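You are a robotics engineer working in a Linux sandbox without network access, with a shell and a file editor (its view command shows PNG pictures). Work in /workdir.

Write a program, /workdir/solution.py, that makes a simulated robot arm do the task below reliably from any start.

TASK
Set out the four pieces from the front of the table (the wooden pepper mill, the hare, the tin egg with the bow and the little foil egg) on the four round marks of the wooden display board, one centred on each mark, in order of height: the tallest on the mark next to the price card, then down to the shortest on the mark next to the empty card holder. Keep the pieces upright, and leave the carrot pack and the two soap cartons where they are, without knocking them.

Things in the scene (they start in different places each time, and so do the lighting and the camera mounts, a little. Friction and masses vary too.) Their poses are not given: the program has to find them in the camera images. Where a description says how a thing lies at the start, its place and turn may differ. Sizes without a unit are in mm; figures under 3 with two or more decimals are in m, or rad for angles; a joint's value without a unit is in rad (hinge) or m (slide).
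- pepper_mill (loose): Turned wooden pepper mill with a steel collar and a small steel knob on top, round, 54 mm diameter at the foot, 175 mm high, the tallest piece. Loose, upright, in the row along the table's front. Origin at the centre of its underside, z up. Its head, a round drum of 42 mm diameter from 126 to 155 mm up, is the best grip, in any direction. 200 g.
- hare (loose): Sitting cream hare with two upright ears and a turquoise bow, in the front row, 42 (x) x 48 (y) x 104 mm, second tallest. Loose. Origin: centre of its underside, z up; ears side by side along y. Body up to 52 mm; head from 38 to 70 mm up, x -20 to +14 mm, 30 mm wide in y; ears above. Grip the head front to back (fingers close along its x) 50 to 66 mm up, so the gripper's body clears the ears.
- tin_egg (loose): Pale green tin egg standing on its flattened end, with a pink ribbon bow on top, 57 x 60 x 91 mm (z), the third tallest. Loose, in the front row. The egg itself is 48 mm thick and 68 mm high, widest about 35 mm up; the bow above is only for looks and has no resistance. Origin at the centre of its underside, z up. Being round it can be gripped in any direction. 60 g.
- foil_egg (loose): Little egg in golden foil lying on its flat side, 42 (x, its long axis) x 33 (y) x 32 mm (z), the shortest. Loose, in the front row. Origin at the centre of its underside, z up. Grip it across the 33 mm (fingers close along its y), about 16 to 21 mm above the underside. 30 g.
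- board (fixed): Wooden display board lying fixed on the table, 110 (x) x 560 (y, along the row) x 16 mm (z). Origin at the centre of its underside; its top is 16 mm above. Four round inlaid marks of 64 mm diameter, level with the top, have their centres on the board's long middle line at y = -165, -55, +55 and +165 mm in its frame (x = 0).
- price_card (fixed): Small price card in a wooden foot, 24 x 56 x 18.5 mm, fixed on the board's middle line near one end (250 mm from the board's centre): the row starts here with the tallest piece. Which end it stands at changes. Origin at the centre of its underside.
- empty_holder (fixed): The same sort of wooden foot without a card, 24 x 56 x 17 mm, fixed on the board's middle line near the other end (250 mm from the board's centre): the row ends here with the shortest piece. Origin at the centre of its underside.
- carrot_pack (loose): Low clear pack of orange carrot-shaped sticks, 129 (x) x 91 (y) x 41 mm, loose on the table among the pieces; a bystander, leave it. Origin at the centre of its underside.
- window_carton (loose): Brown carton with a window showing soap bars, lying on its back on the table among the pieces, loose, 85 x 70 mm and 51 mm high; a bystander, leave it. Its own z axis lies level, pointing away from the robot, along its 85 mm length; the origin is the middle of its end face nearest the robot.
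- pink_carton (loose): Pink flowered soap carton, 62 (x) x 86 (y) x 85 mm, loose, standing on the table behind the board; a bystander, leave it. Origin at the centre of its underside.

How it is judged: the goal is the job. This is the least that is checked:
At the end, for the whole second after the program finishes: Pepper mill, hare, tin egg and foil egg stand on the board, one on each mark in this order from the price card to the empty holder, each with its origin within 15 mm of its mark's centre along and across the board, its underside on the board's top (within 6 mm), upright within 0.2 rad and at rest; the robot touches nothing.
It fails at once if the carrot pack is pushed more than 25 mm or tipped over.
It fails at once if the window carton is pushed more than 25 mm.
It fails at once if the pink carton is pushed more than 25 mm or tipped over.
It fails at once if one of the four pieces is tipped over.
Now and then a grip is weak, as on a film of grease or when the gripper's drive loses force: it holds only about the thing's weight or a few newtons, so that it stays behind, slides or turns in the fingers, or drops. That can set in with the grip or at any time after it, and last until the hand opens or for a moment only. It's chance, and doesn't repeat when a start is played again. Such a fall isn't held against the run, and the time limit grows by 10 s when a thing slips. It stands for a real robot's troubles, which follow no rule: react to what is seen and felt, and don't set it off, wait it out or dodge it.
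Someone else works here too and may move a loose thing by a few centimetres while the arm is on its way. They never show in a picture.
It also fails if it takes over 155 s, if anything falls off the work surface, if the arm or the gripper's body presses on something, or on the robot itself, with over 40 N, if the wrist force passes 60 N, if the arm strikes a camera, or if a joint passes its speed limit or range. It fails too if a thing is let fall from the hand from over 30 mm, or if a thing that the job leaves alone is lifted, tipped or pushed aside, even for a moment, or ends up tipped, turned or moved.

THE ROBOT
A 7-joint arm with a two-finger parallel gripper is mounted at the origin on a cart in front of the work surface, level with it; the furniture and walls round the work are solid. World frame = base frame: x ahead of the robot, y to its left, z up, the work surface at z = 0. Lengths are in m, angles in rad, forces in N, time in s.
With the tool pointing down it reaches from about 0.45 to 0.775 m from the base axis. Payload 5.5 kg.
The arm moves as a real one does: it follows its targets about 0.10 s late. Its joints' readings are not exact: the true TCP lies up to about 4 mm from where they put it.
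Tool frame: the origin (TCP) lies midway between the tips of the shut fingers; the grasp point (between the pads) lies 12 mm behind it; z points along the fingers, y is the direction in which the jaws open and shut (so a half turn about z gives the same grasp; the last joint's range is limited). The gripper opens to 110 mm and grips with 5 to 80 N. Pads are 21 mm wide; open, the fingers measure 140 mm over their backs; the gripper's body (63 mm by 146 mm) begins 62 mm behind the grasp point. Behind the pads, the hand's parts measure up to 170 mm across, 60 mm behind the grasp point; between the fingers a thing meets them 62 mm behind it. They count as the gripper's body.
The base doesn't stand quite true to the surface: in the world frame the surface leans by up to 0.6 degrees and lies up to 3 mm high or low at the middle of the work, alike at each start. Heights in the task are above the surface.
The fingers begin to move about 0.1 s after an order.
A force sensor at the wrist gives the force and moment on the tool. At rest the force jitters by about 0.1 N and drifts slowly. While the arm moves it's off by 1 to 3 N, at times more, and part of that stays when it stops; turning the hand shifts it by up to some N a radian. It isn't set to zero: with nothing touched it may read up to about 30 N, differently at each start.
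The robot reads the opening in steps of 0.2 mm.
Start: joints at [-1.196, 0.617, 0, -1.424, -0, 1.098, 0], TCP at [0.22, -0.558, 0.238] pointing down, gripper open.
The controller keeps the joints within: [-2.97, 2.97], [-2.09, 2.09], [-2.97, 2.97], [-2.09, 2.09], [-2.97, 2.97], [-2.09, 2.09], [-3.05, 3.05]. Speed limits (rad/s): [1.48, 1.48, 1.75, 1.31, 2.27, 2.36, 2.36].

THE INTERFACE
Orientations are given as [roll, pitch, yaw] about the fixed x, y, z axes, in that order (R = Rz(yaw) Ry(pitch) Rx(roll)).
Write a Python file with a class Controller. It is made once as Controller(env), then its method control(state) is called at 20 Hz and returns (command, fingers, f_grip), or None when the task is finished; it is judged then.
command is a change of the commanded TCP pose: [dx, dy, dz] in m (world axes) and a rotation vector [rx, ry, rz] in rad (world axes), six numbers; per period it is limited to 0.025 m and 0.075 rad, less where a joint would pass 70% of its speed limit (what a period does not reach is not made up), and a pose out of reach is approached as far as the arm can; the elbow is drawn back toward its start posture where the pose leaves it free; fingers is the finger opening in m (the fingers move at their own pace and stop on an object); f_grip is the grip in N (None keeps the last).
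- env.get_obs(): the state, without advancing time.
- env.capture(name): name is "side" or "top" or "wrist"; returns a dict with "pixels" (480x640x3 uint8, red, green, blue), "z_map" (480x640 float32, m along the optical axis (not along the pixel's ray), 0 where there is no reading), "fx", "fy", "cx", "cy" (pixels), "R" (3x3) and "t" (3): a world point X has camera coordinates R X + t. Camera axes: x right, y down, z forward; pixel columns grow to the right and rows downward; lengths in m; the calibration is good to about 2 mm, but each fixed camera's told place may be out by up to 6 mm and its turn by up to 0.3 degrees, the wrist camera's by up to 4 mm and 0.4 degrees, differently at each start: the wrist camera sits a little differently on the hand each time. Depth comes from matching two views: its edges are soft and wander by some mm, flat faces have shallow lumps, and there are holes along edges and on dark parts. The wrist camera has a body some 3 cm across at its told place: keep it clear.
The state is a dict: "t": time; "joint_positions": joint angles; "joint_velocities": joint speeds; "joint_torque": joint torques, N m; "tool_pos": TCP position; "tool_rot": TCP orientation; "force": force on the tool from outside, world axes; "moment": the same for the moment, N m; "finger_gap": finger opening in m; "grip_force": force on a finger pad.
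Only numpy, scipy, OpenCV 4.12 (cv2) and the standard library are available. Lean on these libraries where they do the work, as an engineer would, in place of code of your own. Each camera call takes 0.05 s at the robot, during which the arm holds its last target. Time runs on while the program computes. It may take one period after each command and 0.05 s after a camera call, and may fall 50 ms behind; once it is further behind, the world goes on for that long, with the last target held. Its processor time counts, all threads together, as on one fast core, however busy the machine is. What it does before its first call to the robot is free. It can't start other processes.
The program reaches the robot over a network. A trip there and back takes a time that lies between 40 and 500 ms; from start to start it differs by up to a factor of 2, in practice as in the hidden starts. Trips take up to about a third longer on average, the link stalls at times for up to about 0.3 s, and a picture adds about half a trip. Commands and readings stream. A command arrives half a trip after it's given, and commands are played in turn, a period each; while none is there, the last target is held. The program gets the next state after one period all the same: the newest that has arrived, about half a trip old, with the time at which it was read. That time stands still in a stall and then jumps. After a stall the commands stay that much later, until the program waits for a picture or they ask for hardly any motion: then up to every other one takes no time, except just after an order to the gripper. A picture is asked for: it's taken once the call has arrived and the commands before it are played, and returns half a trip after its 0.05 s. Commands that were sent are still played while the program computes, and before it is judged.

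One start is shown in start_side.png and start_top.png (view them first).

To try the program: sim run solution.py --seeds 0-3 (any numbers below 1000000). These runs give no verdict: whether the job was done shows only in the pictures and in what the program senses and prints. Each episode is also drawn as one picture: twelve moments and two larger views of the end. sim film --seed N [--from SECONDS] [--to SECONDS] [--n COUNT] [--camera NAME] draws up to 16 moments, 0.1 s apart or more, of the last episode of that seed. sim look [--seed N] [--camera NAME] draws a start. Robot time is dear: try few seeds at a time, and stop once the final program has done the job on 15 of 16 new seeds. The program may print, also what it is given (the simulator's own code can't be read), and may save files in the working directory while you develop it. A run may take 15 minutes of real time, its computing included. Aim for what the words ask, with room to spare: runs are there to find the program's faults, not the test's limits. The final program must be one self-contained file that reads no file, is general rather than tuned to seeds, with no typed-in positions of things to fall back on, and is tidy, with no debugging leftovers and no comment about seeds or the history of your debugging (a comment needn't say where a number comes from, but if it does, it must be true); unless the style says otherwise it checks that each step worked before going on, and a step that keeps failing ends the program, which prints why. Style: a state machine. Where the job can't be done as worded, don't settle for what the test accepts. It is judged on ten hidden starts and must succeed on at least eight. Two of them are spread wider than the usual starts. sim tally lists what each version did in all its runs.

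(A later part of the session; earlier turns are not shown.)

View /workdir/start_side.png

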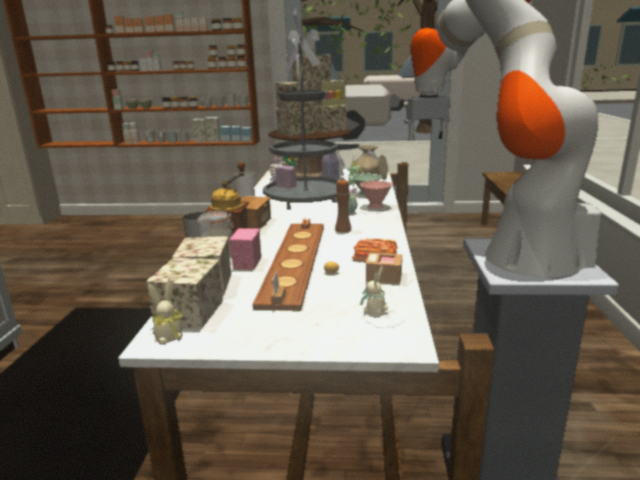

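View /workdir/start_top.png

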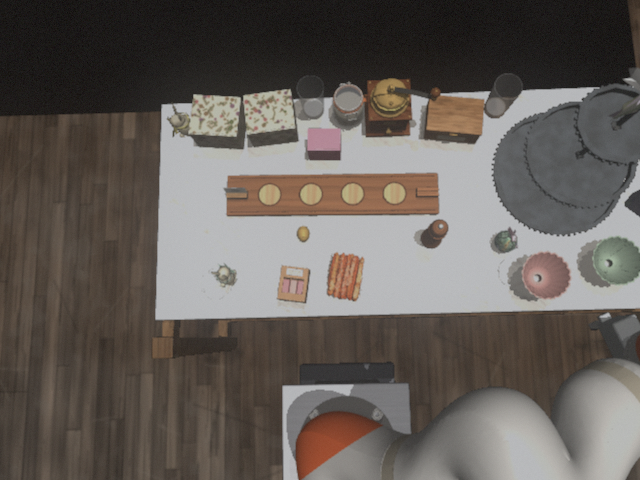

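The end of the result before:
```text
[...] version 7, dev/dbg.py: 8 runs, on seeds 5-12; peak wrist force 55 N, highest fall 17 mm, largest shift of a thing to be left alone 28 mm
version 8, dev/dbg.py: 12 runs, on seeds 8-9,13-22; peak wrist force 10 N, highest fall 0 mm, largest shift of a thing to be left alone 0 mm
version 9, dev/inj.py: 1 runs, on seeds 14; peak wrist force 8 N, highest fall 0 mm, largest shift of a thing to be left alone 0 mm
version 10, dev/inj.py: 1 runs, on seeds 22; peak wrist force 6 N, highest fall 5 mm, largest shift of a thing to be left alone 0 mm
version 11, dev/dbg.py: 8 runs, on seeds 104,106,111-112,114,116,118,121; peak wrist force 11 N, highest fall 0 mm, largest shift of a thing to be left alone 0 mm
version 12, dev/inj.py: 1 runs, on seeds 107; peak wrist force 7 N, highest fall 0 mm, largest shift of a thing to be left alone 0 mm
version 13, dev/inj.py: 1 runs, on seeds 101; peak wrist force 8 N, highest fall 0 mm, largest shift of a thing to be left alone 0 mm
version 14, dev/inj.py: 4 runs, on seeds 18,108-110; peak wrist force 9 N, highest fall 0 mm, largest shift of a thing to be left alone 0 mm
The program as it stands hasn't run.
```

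```bash
cd /workdir && cat -n solution.py | sed -n 304,390p; cat -n solution.py | sed -n 640,860p
```

```bash
cd /workdir && cat -n solution.py | sed -n 860,1260p
```

```text
   304	        rows = np.column_stack([points[:, :2], np.ones(len(points))])
   305	        self.plane = prior
   306	        for band in bands:
   307	            near = np.abs(rows @ self.plane - z) < band
   308	            normal = rows[near].T @ rows[near] + 0.5 * np.eye(3)
   309	            self.plane = prior + np.linalg.solve(normal, rows[near].T @ (z[near] - rows[near] @ prior))
   310	
   311	    def cloud(self, white):
   312	        """Points as (x, y, height over the table), and their shares of red and green."""
   313	        points = self.points - np.outer(self.table_z(self.points), UP)
   314	        raised = points[:, 2] > 0.006
   315	        colours = self.colours[raised] / white + 1e-3
   316	        return points[raised], (colours / colours.sum(axis=1, keepdims=True))[:, :2]
   317	
   318	    def table_colour(self):
   319	        return np.median(self.colours[np.abs(self.points[:, 2] - self.table_z(self.points)) < 0.003], axis=0)
   320	
   321	    def sees_past(self, points):
   322	        """Which of some remembered points this picture shows to be gone."""
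   323	        uv, depth = self.project(points + np.outer(self.table_z(points), UP))
   324	        nearest = cv2.erode(self.depth, np.ones((3, 3), np.uint8))
   325	        u, v = np.rint(uv).astype(int).T
   326	        inside = (u >= 0) & (u < nearest.shape[1]) & (v >= 0) & (v < nearest.shape[0]) & (depth > 0.05)
   327	        gone = np.zeros(len(points), bool)
   328	        gone[inside] = nearest[v[inside], u[inside]] > depth[inside] + 0.006
   329	        return gone
   330	
   331	
   332	def wrist_camera_error(view, tcp, rotation, gap):
   333	    """How far the wrist camera misplaces things, in the tool frame, judged by the open fingers."""
   334	    x, y, z = rotation.inv().apply(view.points - tcp).T
   335	    brightness = view.colours.max(axis=1)
   336	    errors = []
   337	    for side in (1, -1):
   338	        inner_face = (np.abs(side * y - gap / 2) < 0.008) & (np.abs(x) < 0.005)
   339	        pad = inner_face & (np.abs(z + PAD_CENTRE + 0.002) < 0.006)
   340	        bar = inner_face & (np.abs(z + 0.040) < 0.005)
   341	        if min(pad.sum(), bar.sum()) < 20:
   342	            raise Failure("the wrist camera does not see the fingers")
   343	        pad_y = np.median(y[pad])
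   344	        front = (np.abs(side * (y - pad_y) - 0.007) < 0.003) & (np.abs(z + 0.03) < 0.02) & (np.abs(x + 0.01) < 0.008)
   345	        dark = brightness < (np.median(brightness[pad]) + np.median(brightness[bar])) / 2
   346	        pad_end = np.percentile(z[inner_face & dark & (np.abs(z + 0.02) < 0.02)], 5)
   347	        errors.append([np.median(x[front]) + 0.010, pad_y, pad_end + PAD_LENGTH])
   348	    return np.clip(np.mean(errors, axis=0), -0.005, 0.005)
   349	
   350	
   351	def clusters(points, cell, thin=0):
   352	    """Index arrays of the groups of points that touch when seen from above.
   353	
   354	    Parts narrower than `thin` cells are left out.
   355	    """
   356	    if len(points) == 0:
   357	        return []
   358	    i, j = ((points[:, :2] - points[:, :2].min(axis=0)) / cell).astype(int).T + 1 + thin
   359	    grid = np.zeros((i.max() + 2 + thin, j.max() + 2 + thin), np.uint8)
   360	    grid[i, j] = 1
   361	    grid = cv2.morphologyEx(grid, cv2.MORPH_CLOSE, np.ones((3, 3), np.uint8))
   362	    if thin:
   363	        grid = cv2.morphologyEx(grid, cv2.MORPH_OPEN, np.ones((thin, thin), np.uint8))
   364	    labels = cv2.connectedComponents(grid)[1][i, j]
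   365	    return [np.flatnonzero(labels == k) for k in np.flatnonzero(np.bincount(labels) >= 20) if k]
   366	
   367	
   368	def bounding_box(points):
   369	    """Centre, short side, long side and direction of the long side of the smallest rectangle."""
   370	    centre, (a, b), angle = cv2.minAreaRect(points[:, :2].astype(np.float32))
   371	    return np.array(centre), min(a, b), max(a, b), np.radians(angle) + (np.pi / 2 if b > a else 0)
   372	
   373	
   374	def long_axis(points):
   375	    return bearing(np.linalg.eigh(np.cov(points[:, :2].T))[1][:, 1])
   376	
   377	
   378	def sample(points, count):
   379	    return points[::max(1, len(points) // count)]
   380	
   381	
   382	class Board:
   383	    """The board's pose, its axis pointing to the price card, and its marks."""
   384	
   385	    def __init__(self, points):
   386	        level = points[np.abs(points[:, 2] - BOARD_TOP) < 0.003]
   387	        for group in clusters(level, 0.003, thin=5):
   388	            self.centre, width, length, angle = bounding_box(level[group])
   389	            if abs(width - BOARD_WIDTH) < 0.02 and abs(length - BOARD_LENGTH) < 0.025:
   390	                break
   640	        self.outline = spatial.ConvexHull(flat[max(groups, key=len), :2]).equations
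   641	        self.plane = np.zeros(3)
   642	        self.board = None
   643	        self.pack_lid = np.zeros((0, 3))
   644	        tall = top_view.points[heights > 0.19]
   645	        self.points = tall[self.edge_distance(tall) < 0.05]
   646	
   647	    def edge_distance(self, points):
   648	        """Distance from the table's outline, negative inside it."""
   649	        return (points[..., :2] @ self.outline[:, :2].T + self.outline[:, 2]).max(axis=-1)
   650	
   651	    def table_z(self, points):
   652	        return np.asarray(points)[..., :2] @ self.plane[:2] + self.plane[2]
   653	
   654	    def update(self, view, points):
   655	        merged = np.vstack([points, self.points[~view.sees_past(self.points)]])
   656	        keys = np.rint(merged / 0.003).astype(np.int64) @ [10**10, 10**5, 1]
   657	        self.points = merged[np.unique(keys, return_index=True)[1]]
   658	
   659	    def outside(self, piece):
   660	        """Which points are not part of the piece."""
   661	        on_board = self.points[:, 2] < self.board.support(self.points, 0.004) + 0.005
   662	        return on_board | (distance(self.points, piece.position) > piece.radius + 0.007)
   663	
   664	    def forget(self, piece):
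   665	        self.points = self.points[self.outside(piece)]
   666	
   667	    def solids(self, without=None):
   668	        """The points seen, less those of one piece, and the unseen lid of the carrot pack."""
   669	        lid = carrot_pack_lid(self.points)
   670	        if lid is not None:
   671	            self.pack_lid = lid
   672	        return np.vstack([self.points[self.outside(without)] if without else self.points, self.pack_lid])
   673	
   674	    def obstacles(self, without=None):
   675	        return Obstacles(self.solids(without), self.plane, 0.005)
   676	
   677	    def route_obstacles(self, standing):
   678	        """All obstacles, and the loose ones alone. Standing pieces count at full height, thin tips included."""
   679	        disc = np.stack(np.meshgrid(*2 * [np.linspace(-1, 1, 15)]), axis=-1).reshape(-1, 2)
   680	        disc = np.column_stack([disc, np.zeros(len(disc))])[np.hypot(*disc.T) <= 1]
   681	        points = np.vstack([self.solids()] + [
   682	            disc * (piece.radius - 0.005) + [*piece.position[:2], self.board.support(piece.position) + piece.height]
   683	            for piece in standing])
   684	        loose = (points[:, 2] > BOARD_TOP + 0.006) & ~self.board.near_holder(points)
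   685	        return Obstacles(points, self.plane, 0.007), Obstacles(points[loose], self.plane, 0.007)
   686	
   687	
   688	# ---------------------------------------------------------------- state machine
   689	
   690	class State(Enum):
   691	    SURVEY = auto()     # map the table; find the board and the pieces
   692	    CHOOSE = auto()     # pick the next piece to move
   693	    APPROACH = auto()   # hover over it until a fresh picture agrees with the plan
   694	    GRIP = auto()       # go down, look once more, close
   695	    LIFT = auto()       # lift a little and see that it came along
   696	    CARRY = auto()      # take it to above its mark
   697	    RESCUE = auto()     # the grip is failing: go to the nearest free spot
   698	    SET_DOWN = auto()   # lower it until it touches
   699	    RELEASE = auto()    # open, rise, see where it stands
   700	    SEARCH = auto()     # look for a piece afresh, from higher up
   701	    INSPECT = auto()    # look over the whole row
   702	    DONE = auto()
   703	    FAILED = auto()
   704	
   705	
   706	class Controller:
   707	    def __init__(self, env):
   708	        self.env = env
   709	        self.pieces = make_pieces()
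   710	        self.handlers = {
   711	            State.SURVEY: self.survey, State.CHOOSE: self.choose, State.APPROACH: self.approach,
   712	            State.GRIP: self.grip, State.LIFT: self.lift, State.CARRY: self.carry,
   713	            State.RESCUE: self.rescue, State.SET_DOWN: self.set_down, State.RELEASE: self.release,
   714	            State.SEARCH: self.search, State.INSPECT: self.inspect,
   715	        }
   716	        self.obs = None
   717	        self.pose = None                    # the commanded hand pose
   718	        self.opening, self.force = FULL_OPENING, None
   719	        self.camera_error = self.white = self.scene = self.view = None
   720	        self.piece = None                   # the piece being moved
   721	        self.grasp = None                   # the hand pose planned for gripping it
   722	        self.hold = None
   723	        self.route = None                   # the spots along which it is carried
   724	        self.target = None                  # the spot where it is to be set down
   725	        self.tries = Counter()
   726	        self.picture_times = []
   727	        self.state, self.steps = State.SURVEY, self.survey()
   728	
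   729	    def control(self, state):
   730	        self.obs = state
   731	        while self.state not in (State.DONE, State.FAILED):
   732	            try:
   733	                return next(self.steps), self.opening, self.force
   734	            except StopIteration as finished:
   735	                self.enter(finished.value)
   736	            except Failure as failure:
   737	                self.say(f"giving up in {self.state.name}: {failure}")
   738	                self.enter(State.FAILED)
   739	        return None
   740	
   741	    def enter(self, state):
   742	        self.state = state
   743	        self.steps = self.handlers[state]() if state in self.handlers else None
   744	
   745	    def say(self, text):
   746	        print(f"{self.obs['t']:6.1f} s  {text}")
   747	
   748	    def setback(self, reason):
   749	        """Count a failed step against the current piece; too many end the program."""
   750	        self.say(f"{self.piece.name}: {reason}")
   751	        self.tries[self.piece.name] += 1
   752	        if self.tries[self.piece.name] > MAX_TRIES:
   753	            raise Failure(f"the {self.piece.name} keeps failing, last because {reason}")
   754	
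   755	    # ---- states
   756	
   757	    def survey(self):
   758	        self.pose = self.measured_pose()
   759	        self.scene = Scene(View(self.env.capture("top")), self.pose[:3])
   760	        self.camera_error = wrist_camera_error(View(self.env.capture("wrist"), stride=1), self.pose[:3],
   761	                                               tool_rotation(self.pose), self.obs["finger_gap"])
   762	        views, clouds = [], []
   763	        for stop in SWEEP_OUT + SWEEP_BACK:
   764	            yield from self.move([viewpoint(*stop)])
   765	            clouds.append(self.look())
   766	            views.append(self.view)
   767	            if len(views) < len(SWEEP_OUT):
   768	                continue
   769	            try:
   770	                self.recognise(views, clouds)
   771	                return State.CHOOSE
   772	            except Failure as failure:
   773	                unclear = failure
   774	        raise unclear
   775	
   776	    def choose(self):
   777	        yield from ()
   778	        waiting = [piece for piece in self.pieces if self.off_mark(piece) > PLACE_TOLERANCE]
   779	        if not waiting:
   780	            return State.INSPECT
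   781	        waiting = [piece for piece in waiting if self.mark_is_free(piece)]
   782	        if not waiting:
   783	            raise Failure("the pieces stand on each other's marks")
   784	        rooms = [self.plan_grasp(piece)[2] for piece in waiting]
   785	        roomy = [piece for piece, room in zip(waiting, rooms) if room > 0.008]
   786	        self.piece = roomy[0] if roomy else waiting[int(np.argmax(rooms))]
   787	        return State.APPROACH
   788	
   789	    def approach(self):
   790	        piece = self.piece
   791	        planned = self.plan_grasp(piece)
   792	        for attempt in range(6):
   793	            self.grasp, self.opening, _ = planned
   794	            hover = hover_pose(piece, self.grasp)
   795	            # Until the spot has been seen afresh, leave room for things to have been moved.
   796	            yield from self.travel(hover, TIGHT_MARGIN if attempt else WIDE_MARGIN)
   797	            if not self.locate(piece, self.look(), within=0.1):
   798	                self.setback("it is not where it was last seen")
   799	                return State.SEARCH
   800	            planned = grasp, opening, room = self.plan_grasp(piece)
   801	            if room < 0.002:
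   802	                self.setback("there is no room for the fingers")
   803	                return State.SEARCH
   804	            if distance(grasp, self.pose) < 0.006 and abs(grasp[3] - self.pose[3]) < 0.15 \
   805	                    and self.pose[2] < hover[2] + 0.03:
   806	                self.grasp, self.opening = grasp, opening
   807	                return State.GRIP
   808	        self.setback("the hand could not be lined up over it")
   809	        return State.CHOOSE
   810	
   811	    def grip(self):
   812	        piece, hover_z, opening = self.piece, self.pose[2], self.opening
   813	        yield from self.set_fingers(opening)
   814	        arrived = yield from self.move([at_height(self.grasp, hover_z), self.grasp], VERTICAL_SPEED, self.bumped())
   815	        if not (arrived and self.locate(piece, self.look(), within=0.03)
   816	                and distance(piece.world_grip_point(), self.pose) < 0.005):
   817	            self.setback("it is not between the fingers")
   818	            yield from self.move([at_height(self.pose, hover_z)], VERTICAL_SPEED)
   819	            return State.APPROACH
   820	        yield from self.close_fingers(piece.width(self.pose[3]), piece.grip_force)
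   821	        gap = self.obs["finger_gap"]
   822	        to_tool = tool_rotation(self.pose).inv()
   823	        origin = to_tool.apply(piece.position - self.pose[:3])
   824	        origin[1] -= to_tool.apply(piece.world_grip_point() - self.pose[:3])[1]  # the fingers centre it
   825	        self.hold = Hold(origin, to_tool * Rotation.from_euler("z", piece.yaw), gap,
   826	                         min(opening, piece.width(self.pose[3]) + RELEASE_SPARE))
   827	        points = self.look_in_hand()
   828	        own = np.hypot(*self.hold.turn.inv().apply(points - origin).T[:2]) < piece.radius + 0.005
   829	        self.hold.points = points[own]
   830	        if abs(gap - piece.width(self.pose[3])) > 0.01 or len(self.hold.points) < 50:
   831	            self.setback(f"the fingers closed to {gap * 1000:.0f} mm")
   832	            return State.RELEASE
   833	        if self.slipping():
   834	            self.setback("the grip is weak")
   835	            return State.RELEASE
   836	        self.scene.forget(piece)
   837	        return State.LIFT
   838	
   839	    def lift(self):
   840	        self.target = self.hold.spot(self.pose)
   841	        yield from self.move([at_height(self.pose, self.pose[2] + HEADROOM)], NEAR_SPEED, self.slipping)
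   842	        slip = self.check_hold()
   843	        if slip is None:
   844	            self.setback("it stayed behind")
   845	            return State.RELEASE
   846	        if slip > 0.003 or self.slipping():
   847	            self.setback("it slid when lifted")
   848	            return State.SET_DOWN
   849	        return State.CARRY
   850	
   851	    def carry(self):
   852	        self.route = self.plan_carry()
   853	        if self.route is None:
   854	            self.setback("there is no room at its mark")
   855	            return State.SET_DOWN
   856	        bumped = self.bumped()
   857	        arrived = yield from self.move(self.hold.hand_poses(self.route), CARRY_SPEED,
   858	                                       lambda: self.slipping() or bumped())
   859	        slip = self.check_hold()
   860	        if slip is None:
```

```text
   860	        if slip is None:
   861	            self.setback("it fell from the hand")
   862	            return State.RELEASE
   863	        if not arrived:
   864	            self.setback("the grip faltered on the way")
   865	            return State.RESCUE
   866	        if 0.004 < slip < np.inf:
   867	            self.setback("it shifted in the hand on the way")
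   868	            return State.CARRY
   869	        self.aim_at(self.scene.board.marks[self.piece.mark])  # as just seen from close by
   870	        return State.SET_DOWN
   871	
   872	    def rescue(self):
   873	        path = self.plan_rescue()
   874	        yield from self.move(self.hold.hand_poses(path), CARRY_SPEED / 2)
   875	        if self.check_hold() is None:
   876	            self.setback("it fell from the hand")
   877	            return State.RELEASE
   878	        self.aim_at(path[-1])
   879	        return State.SET_DOWN
   880	
   881	    def set_down(self):
   882	        rest = self.hold.hand_poses(self.target[None])[0]
   883	        near = at_height(rest, rest[2] + 0.001)
   884	        swing_z = max(self.pose[2], near[2] + min(0.008, 0.03 * abs(rest[4] - self.pose[4])))
   885	        free = self.obs["force"][2]
   886	        yield from self.move([at_height(self.pose, swing_z), at_height(rest, swing_z), near],
   887	                             NEAR_SPEED, self.bumped(6.0))
   888	        # The arm is stiff and its readings come late, so feel for the surface in small steps.
   889	        while True:
   890	            pressure = (yield from self.steady_force())[2] - free
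   891	            if pressure > TOUCH_FORCE or self.pose[2] < rest[2] - 0.0015:
   892	                break
   893	            lower = at_height(self.pose, min(self.pose[2] - 0.0004, near[2]))
   894	            yield from self.move([lower], NEAR_SPEED, self.bumped(6.0))
   895	        if pressure > TOUCH_FORCE:
   896	            yield from self.move([at_height(self.pose, self.pose[2] + (pressure - 1) / STIFFNESS)], NEAR_SPEED)
   897	        elif 0.003 < (self.check_hold() or 0) < np.inf:
   898	            self.setback("it moved in the fingers and does not touch down")
   899	            return State.SET_DOWN
   900	        return State.RELEASE
   901	
   902	    def release(self):
   903	        piece = self.piece
   904	        piece.position = self.hold.spot(self.pose)[:3]
   905	        delivered = self.off_mark(piece) < PLACE_TOLERANCE
   906	        self.opening = self.obs["finger_gap"] - 0.001
   907	        yield from self.ease_fingers(self.opening + 0.006)
   908	        yield from self.set_fingers(self.hold.opening)
   909	        self.hold = None
   910	        top = self.scene.table_z(self.pose) + self.scene.board.support(self.pose) + piece.height
   911	        clear = at_height(self.pose, max(top + 0.025, self.pose[2] + 0.03))
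   912	        yield from self.move([clear], VERTICAL_SPEED)
   913	        yield from self.move([[*clear[:4], 0]])
   914	        if not self.locate(piece, self.look(), within=0.1):
   915	            return State.SEARCH
   916	        if self.off_mark(piece) < PLACE_TOLERANCE:
   917	            self.say(f"{piece.name}: stands {self.off_mark(piece) * 1000:.1f} mm from the centre of its mark")
   918	        elif delivered:
   919	            self.setback("it did not stay on its mark")
   920	        return State.CHOOSE
   921	
   922	    def search(self):
   923	        self.opening = FULL_OPENING
   924	        last_seen = self.piece.position
   925	        for stop in [(np.clip(np.hypot(*last_seen[:2]), 0.46, 0.7), bearing(last_seen))] + SWEEP_OUT:
   926	            yield from self.travel(viewpoint(*stop))
   927	            if self.locate(self.piece, self.look()):
   928	                return State.CHOOSE
   929	        raise Failure(f"the {self.piece.name} is nowhere to be seen standing")
   930	
   931	    def inspect(self):
   932	        self.opening = FULL_OPENING
   933	        board = self.scene.board
   934	        yaws = usable_yaws(board.centre, bearing(board.axis) + np.pi / 2, np.pi)
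   935	        yaw = yaws[np.argmin(np.abs(yaws - self.pose[3]))]
   936	        yield from self.travel([*board.centre + 0.03 * heading(yaw), SWEEP_HEIGHT, yaw, 0])
   937	        board.forget_mark_ranges()
   938	        cloud = self.look()
   939	        doubtful = [piece for piece in self.pieces
   940	                    if not self.locate(piece, cloud, within=0.1) or self.off_mark(piece) > PLACE_TOLERANCE]
   941	        for self.piece in doubtful:
   942	            yield from self.travel(hover_pose(self.piece, self.plan_grasp(self.piece)[0]))
   943	            if not self.locate(self.piece, self.look(), within=0.1):
   944	                self.setback("it is missing from the row")
   945	                return State.SEARCH
   946	            if self.off_mark(self.piece) > PLACE_TOLERANCE:
   947	                self.setback("it is off its mark")
   948	                return State.CHOOSE
   949	        self.say("done: " + ", ".join(f"{p.name} {self.off_mark(p) * 1000:.1f} mm off" for p in self.pieces))
   950	        return State.DONE
   951	
   952	    # ---- sensing
   953	
   954	    @property
   955	    def round_trip(self):
   956	        """The network's delay there and back; a picture takes about one and a half of these."""
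   957	        return np.median(self.picture_times) / 1.5
   958	
   959	    def measured_pose(self):
   960	        x, y, z = self.obs["tool_pos"]
   961	        _, pitch, yaw = self.obs["tool_rot"]
   962	        expected = arm_joints([x, y, z, 0, 0])[0, 4] - self.obs["joint_positions"][6]
   963	        return np.array([x, y, z, expected + wrap(yaw - expected), pitch])
   964	
   965	    def take_view(self):
   966	        """Take a wrist picture, without the hand. Returns its points in the tool frame too."""
   967	        rotation = tool_rotation(self.pose)
   968	        asked, shot = self.env.get_obs()["t"], self.env.capture("wrist")
   969	        self.picture_times.append(self.env.get_obs()["t"] - asked)
   970	        view = self.view = View(shot, -rotation.apply(self.camera_error))
   971	        x, y, z = ((view.points - self.pose[:3]) @ rotation.as_matrix()).T
   972	        half_gap = self.obs["finger_gap"] / 2
   973	        fingers = (np.abs(y) > half_gap - 0.002) & (np.abs(y) < half_gap + FINGER_THICKNESS + 0.002) \
   974	            & (np.abs(x) < FINGER_HALF_WIDTH + 0.003) & (z < 0.002)
   975	        finger_roots = (np.abs(y) > half_gap) & (np.abs(x) < 0.025) & (z < -0.05)
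   976	        body = (np.abs(x) < 0.04) & (z < -FINGER_LENGTH + 0.004)
   977	        view.drop_with_fringe(fingers | finger_roots | body)
   978	        view.keep((view.points[:, 2] > -0.03) & (self.scene.edge_distance(view.points) < 0.02))
   979	        view.fit_table(self.scene.plane, (0.009, 0.005, 0.002), self.scene.board)
   980	        if self.scene.board:
   981	            self.scene.board.refine_marks(view)
   982	        return (view.points - self.pose[:3]) @ rotation.as_matrix()
   983	
   984	    def look(self):
   985	        """Take a wrist picture and bring the scene up to date. Returns the picture's cloud."""
   986	        self.take_view()
   987	        if self.white is None:
   988	            self.white = self.view.table_colour()
   989	        points, tints = self.view.cloud(self.white)
   990	        self.scene.update(self.view, points)
   991	        return points, tints
   992	
   993	    def look_in_hand(self):
   994	        """What the wrist camera sees of the held piece, in the tool frame."""
   995	        local = self.take_view()
   996	        points = self.view.points
   997	        height = points[:, 2] - self.view.table_z(points) - self.scene.board.support(points, 0.005)
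   998	        reach = max(self.piece.grip_point[2], self.piece.height - self.piece.grip_point[2]) + 0.02
   999	        near = np.hypot(local[:, 0], local[:, 2] + PAD_CENTRE) < reach
  1000	        return local[near & (np.abs(local[:, 1]) < self.piece.radius + 0.003) & (height > 0.006)]
  1001	
  1002	    def check_hold(self):
  1003	        """Measure how the piece sits in the hand now.
  1004	
  1005	        Returns how far it has moved, infinity if that cannot be told, or None if it is gone.
  1006	        """
  1007	        before, points, gap = self.hold, self.look_in_hand(), self.obs["finger_gap"]
  1008	        if gap < 0.6 * self.piece.grip_width:
  1009	            return None
  1010	        after = refit_hold(self.piece, before, points)
  1011	        if after is None and abs(gap - before.gap) > 0.004:
  1012	            return None
  1013	        if after is None:
  1014	            self.say(f"{self.piece.name}: felt in the hand but not recognised there")
  1015	            return np.inf
  1016	        self.hold = replace(after, gap=gap)
  1017	        return np.linalg.norm(after.origin - before.origin)
  1018	
  1019	    def aim_at(self, point):
  1020	        self.target = np.r_[point[:2], self.view.table_z(point) + self.scene.board.support(point), self.pose[3]]
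  1021	
  1022	    def recognise(self, views, clouds):
  1023	        """Find the board and all pieces in the survey's pictures together."""
  1024	        self.scene.plane = np.mean([view.plane for view in views], axis=0)
  1025	        points, tints = (np.vstack(part) for part in zip(*clouds))
  1026	        self.scene.board = Board(points)
  1027	        for view in views:
  1028	            self.scene.board.refine_marks(view)
  1029	        for piece in self.pieces:
  1030	            piece.position = None
  1031	            if not self.locate(piece, (points, tints)):
  1032	                raise Failure(f"the {piece.name} was not found standing within reach")
  1033	
  1034	    def locate(self, piece, cloud, within=np.inf):
  1035	        """Update the piece's pose from a cloud, looking no further than `within` from where it was."""
  1036	
  1037	        def plausible(point):
  1038	            return np.hypot(*point) < REACH[1] + 0.02 and self.scene.edge_distance(point) < 0.01 \
  1039	                and (piece.position is None or distance(point, piece.position) < within)
  1040	
  1041	        found = find_upright(piece, *cloud, self.scene.board, plausible)
  1042	        if found is None:
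  1043	            return False
  1044	        surface = self.scene if piece.position is None else self.view
  1045	        piece.position = np.r_[found[:2], surface.table_z(found) + self.scene.board.support(found)]
  1046	        piece.yaw = found[2]
  1047	        return True
  1048	
  1049	    def off_mark(self, piece):
  1050	        return distance(piece.position, self.scene.board.marks[piece.mark])
  1051	
  1052	    def mark_is_free(self, piece):
  1053	        mark = self.scene.board.marks[piece.mark]
  1054	        return all(distance(other.position, mark) > piece.radius + other.radius + 0.015
  1055	                   for other in self.pieces if other is not piece)
  1056	
  1057	    def slipping(self):
  1058	        return abs(self.obs["finger_gap"] - self.hold.gap) > 0.001 or self.obs["grip_force"] < 0.5 * self.force
  1059	
  1060	    def steady_force(self):
  1061	        """Wait for the last command to take effect, and average the wrist force."""
  1062	        yield from self.wait(self.round_trip + 0.1)
  1063	        readings = []
  1064	        for _ in range(2):
  1065	            readings.append(self.obs["force"])
  1066	            yield HOLD
  1067	        return np.mean(readings, axis=0)
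  1068	
  1069	    def bumped(self, limit=BUMP_FORCE):
  1070	        """A test for the wrist force having changed by more than the limit from what it is now."""
  1071	        start = np.array(self.obs["force"])
  1072	        return lambda: np.linalg.norm(self.obs["force"] - start) > limit
  1073	
  1074	    # ---- planning
  1075	
  1076	    def plan_grasp(self, piece):
  1077	        """The hand pose and finger opening with good room and little turning, and that room."""
  1078	        point = piece.world_grip_point()
  1079	        best_yaw = self.pose[3] if piece.grip_yaw is None else piece.yaw + piece.grip_yaw
  1080	        yaws = usable_yaws(point, best_yaw, np.radians(10))
  1081	        yaws = yaws[piece.skew(yaws) < piece.yaw_slack]
  1082	        for pitch in (0, -0.15):  # close to the base, the hand has to lean away from it
  1083	            poses = np.array([[*point, yaw, pitch] for yaw in yaws])
  1084	            poses[:, :3] += [tool_rotation(pose).apply([0, 0, PAD_CENTRE]) for pose in poses]
  1085	            reachable = np.abs(arm_joints(poses)[:, 2]) < ELBOW_RANGE
  1086	            if reachable.any():
  1087	                break
  1088	        else:
  1089	            raise Failure(f"the {piece.name} is out of reach")
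  1090	        poses, yaws = poses[reachable], yaws[reachable]
  1091	        turns = np.abs(yaws - self.pose[3])
  1092	        effort = 0.012 * piece.skew(yaws) + 0.0015 * turns + 0.0015 * (turns > 0.15)
  1093	        obstacles, options = self.scene.obstacles(without=piece), []
  1094	        for opening in piece.grip_width + np.array([0.034, 0.026, 0.020, 0.014]):
  1095	            beside_piece = (opening - piece.width(yaws)) / 2
  1096	            beside_hand = obstacles.clearance(poses, hand_boxes(opening, pitch), piece.position[2])
  1097	            rooms = np.minimum(beside_piece, beside_hand)
  1098	            scores = np.minimum(rooms, 0.015) + 0.2 * beside_hand - effort - (rooms < 0.004) * 0.03
  1099	            best = np.argmax(scores)
  1100	            options.append((scores[best], poses[best], opening, rooms[best]))
  1101	        return max(options, key=lambda option: option[0])[1:]
  1102	
  1103	    def plan_carry(self):
  1104	        """A curved route to just above the mark, or None if the hand has no room there.
  1105	
  1106	        It keeps the piece low, going round things rather than over them, so that a fall does little harm.
  1107	        """
  1108	        piece, hold, scene = self.piece, self.hold, self.scene
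  1109	        everything, loose = scene.route_obstacles([other for other in self.pieces if other is not piece])
  1110	        mark, start = scene.board.marks[piece.mark], hold.spot(self.pose)
  1111	        ends = np.array([[*mark, scene.table_z(mark) + BOARD_TOP, yaw] for yaw in usable_yaws(mark, start[3], 0.2)])
  1112	        rooms = everything.clearance(hold.hand_poses(ends), hand_boxes(hold.opening, hold.pitch()), ends[0, 2])
  1113	        if rooms.max() < 0.004:
  1114	            return None
  1115	        end = ends[np.argmax(np.minimum(rooms, 0.035) - 0.003 * np.abs(ends[:, 3] - start[3]) - (rooms < 0.004))]
  1116	        boxes, length = loaded_hand_boxes(piece, hold, hold.gap), distance(start, end)
  1117	        sideways = np.r_[heading(bearing(end - start) + np.pi / 2), 0, 0]
  1118	
  1119	        def curve(bends, spacing):
  1120	            sweep = length + np.abs(bends).sum() / 2 + 0.05 * abs(end[3] - start[3])
  1121	            u = np.linspace(0, 1, 4 + int(sweep / spacing))[:, None]
  1122	            route = start + u * (end - start) + 3 * u * (1 - u) * ((1 - u) * bends[0] + u * bends[1]) * sideways
  1123	            route[:, 2] = end[2] + HEADROOM
  1124	            return route
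  1125	
  1126	        def rise(route, obstacles):
  1127	            poses = hold.hand_poses(route)
  1128	            from_ends = np.minimum(distance(route, start), distance(route, end))
  1129	            margin = np.minimum(TIGHT_MARGIN + from_ends / 2, WIDE_MARGIN) if obstacles is loose else TIGHT_MARGIN
  1130	            return obstacles.lowest(poses, boxes, margin) - poses[:, 2]
  1131	
  1132	        def cost(bends):
  1133	            route = curve(bends, 0.02)
  1134	            radii = np.linalg.norm(route[:, :2], axis=1)
  1135	            astray = np.maximum(REACH[0] - radii, 0) + np.maximum(radii - REACH[1], 0)
  1136	            twist = np.abs(arm_joints(hold.hand_poses(route))[:, 4]).max()
  1137	            if astray.max() > max(astray[0], astray[-1]) + 0.001 or twist > LAST_JOINT_RANGE + 0.15:
  1138	                return np.inf
  1139	            hazards = 60 * rise(route, loose) + 3 * (scene.edge_distance(route) > -0.06) \
  1140	                + scene.board.near_holder(route)
  1141	            return distance(route[1:], route[:-1]).sum() * (1 + hazards.mean())
  1142	
  1143	        bends = np.array([0, 1, -1, 2, -2, 3, -3]) * min(0.09, 0.4 * length)
  1144	        route = curve(min(([a, b] for a in bends for b in bends), key=cost), 0.005)
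  1145	        floor = route[:, 2] + np.maximum(rise(route, everything), rise(route, loose))
  1146	        along = np.r_[0, np.cumsum(distance(route[1:], route[:-1]))]
  1147	        route[:, 2] = (floor - np.maximum(np.abs(along - along[:, None]) - 0.015, 0)).max(axis=1)
  1148	        return np.vstack([route, end + [0, 0, HEADROOM, 0]])
  1149	
  1150	    def plan_rescue(self):
  1151	        """The part of the route that leads to the nearest spot where the piece can stand."""
  1152	        hold, scene = self.hold, self.scene
  1153	        spots = self.route.copy()
  1154	        spots[:, 2] = scene.table_z(spots) + scene.board.support(spots)
  1155	        boxes, obstacles = loaded_hand_boxes(self.piece, hold, hold.opening), scene.obstacles()
  1156	        free = np.array([obstacles.clearance(pose[None], boxes, spot[2])[0] > 0.008
  1157	                         for pose, spot in zip(hold.hand_poses(spots), spots)])
  1158	        free &= (np.abs(scene.board.edge_distance(spots)) > 0.03) & (scene.edge_distance(spots) < -0.03)
  1159	        free[[0, -1]] = True
  1160	        here = np.argmin(distance(self.route, self.pose))
  1161	        there = min(np.flatnonzero(free), key=lambda k: abs(k - here))
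  1162	        path = self.route[np.linspace(here, there, abs(there - here) + 1).round().astype(int)]
  1163	        return np.vstack([path, spots[there] + [0, 0, HEADROOM, 0]])
  1164	
  1165	    # ---- motion
  1166	
  1167	    def move(self, waypoints, speed=TRAVEL_SPEED, stop=None):
  1168	        """Follow the waypoints and wait for the arm. Returns False if `stop` fired on the way."""
  1169	        arrived, start_force = True, np.array(self.obs["force"])
  1170	        for pose in timed_path(np.vstack([self.pose, waypoints]), speed):
  1171	            if stop and stop():
  1172	                arrived = False
  1173	                break
  1174	            turn = (tool_rotation(pose) * tool_rotation(self.pose).inv()).as_rotvec()
  1175	            shift, self.pose = pose[:3] - self.pose[:3], pose
  1176	            yield np.r_[shift, turn]
  1177	        for _ in range(int(2.0 / PERIOD)):
  1178	            error = np.abs(self.measured_pose() - self.pose)
  1179	            pressing = np.linalg.norm(self.obs["force"] - start_force) > BUMP_FORCE
  1180	            if (error[:3].max() < 0.0005 and error[3:].max() < 0.003) or pressing:
  1181	                return arrived
  1182	            yield HOLD
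  1183	        self.pose = self.measured_pose()  # the robot did not take all of the commands
  1184	        return arrived
  1185	
  1186	    def wait(self, duration):
  1187	        end = self.obs["t"] + duration
  1188	        while self.obs["t"] < end:
  1189	            yield HOLD
  1190	
  1191	    def travel(self, goal, margin=WIDE_MARGIN):
  1192	        """Take the empty hand over whatever is in the way to a pose, or as low above it as the margin allows."""
  1193	        count = 2 + int(distance(self.pose, goal) / 0.015 + abs(goal[3] - self.pose[3]) / 0.15)
  1194	        line = np.linspace(self.pose, goal, count)
  1195	        radii = np.linalg.norm(line[:, :2], axis=1, keepdims=True)
  1196	        line[:, :2] *= np.maximum(radii, min(REACH[0], radii[0, 0], radii[-1, 0])) / radii
  1197	        line[:, 2] = min(self.pose[2], goal[2])
  1198	        boxes = np.vstack([hand_boxes(self.obs["finger_gap"]), hand_boxes(self.opening)])
  1199	        floor = self.scene.route_obstacles(self.pieces)[0].lowest(line, boxes, margin)
  1200	        end = at_height(goal, max(floor[-1], goal[2]))
  1201	        cruise = floor.max()
  1202	        line[:, 2] = np.linspace(max(cruise, self.pose[2]), max(cruise, end[2]), count)
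  1203	        for leg in (line[:1], line[1:], end[None]):
  1204	            if np.abs(leg - self.pose).max() > 1e-4 and not (yield from self.move(leg, stop=self.bumped())):
  1205	                raise Failure("the hand ran into something")
  1206	
  1207	    def set_fingers(self, opening):
  1208	        self.opening = opening
  1209	        for _ in range(int(3.0 / PERIOD)):
  1210	            if abs(self.obs["finger_gap"] - opening) < 0.002:
  1211	                return
  1212	            yield HOLD
  1213	        raise Failure("the fingers do not move as told")
  1214	
  1215	    def ease_fingers(self, opening):
  1216	        steps = 1 + int(abs(opening - self.opening) / GENTLE_FINGER_SPEED / PERIOD)
  1217	        for self.opening in np.linspace(self.opening, opening, steps + 1)[1:]:
  1218	            yield HOLD
  1219	
  1220	    def close_fingers(self, width, force):
  1221	        """Close gently on a piece of this width, and wait until the fingers have stopped."""
  1222	        self.opening, self.force = min(self.opening, width + 0.010), force
  1223	        yield from self.wait(0.15)
  1224	        yield from self.ease_fingers(width - 0.004)
  1225	        self.opening = 0.0
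  1226	        yield from self.wait(self.round_trip + 0.1)
  1227	        gap = np.inf
  1228	        while abs(self.obs["finger_gap"] - gap) > 0.0003:
  1229	            gap = self.obs["finger_gap"]
  1230	            yield from self.wait(0.12)
```

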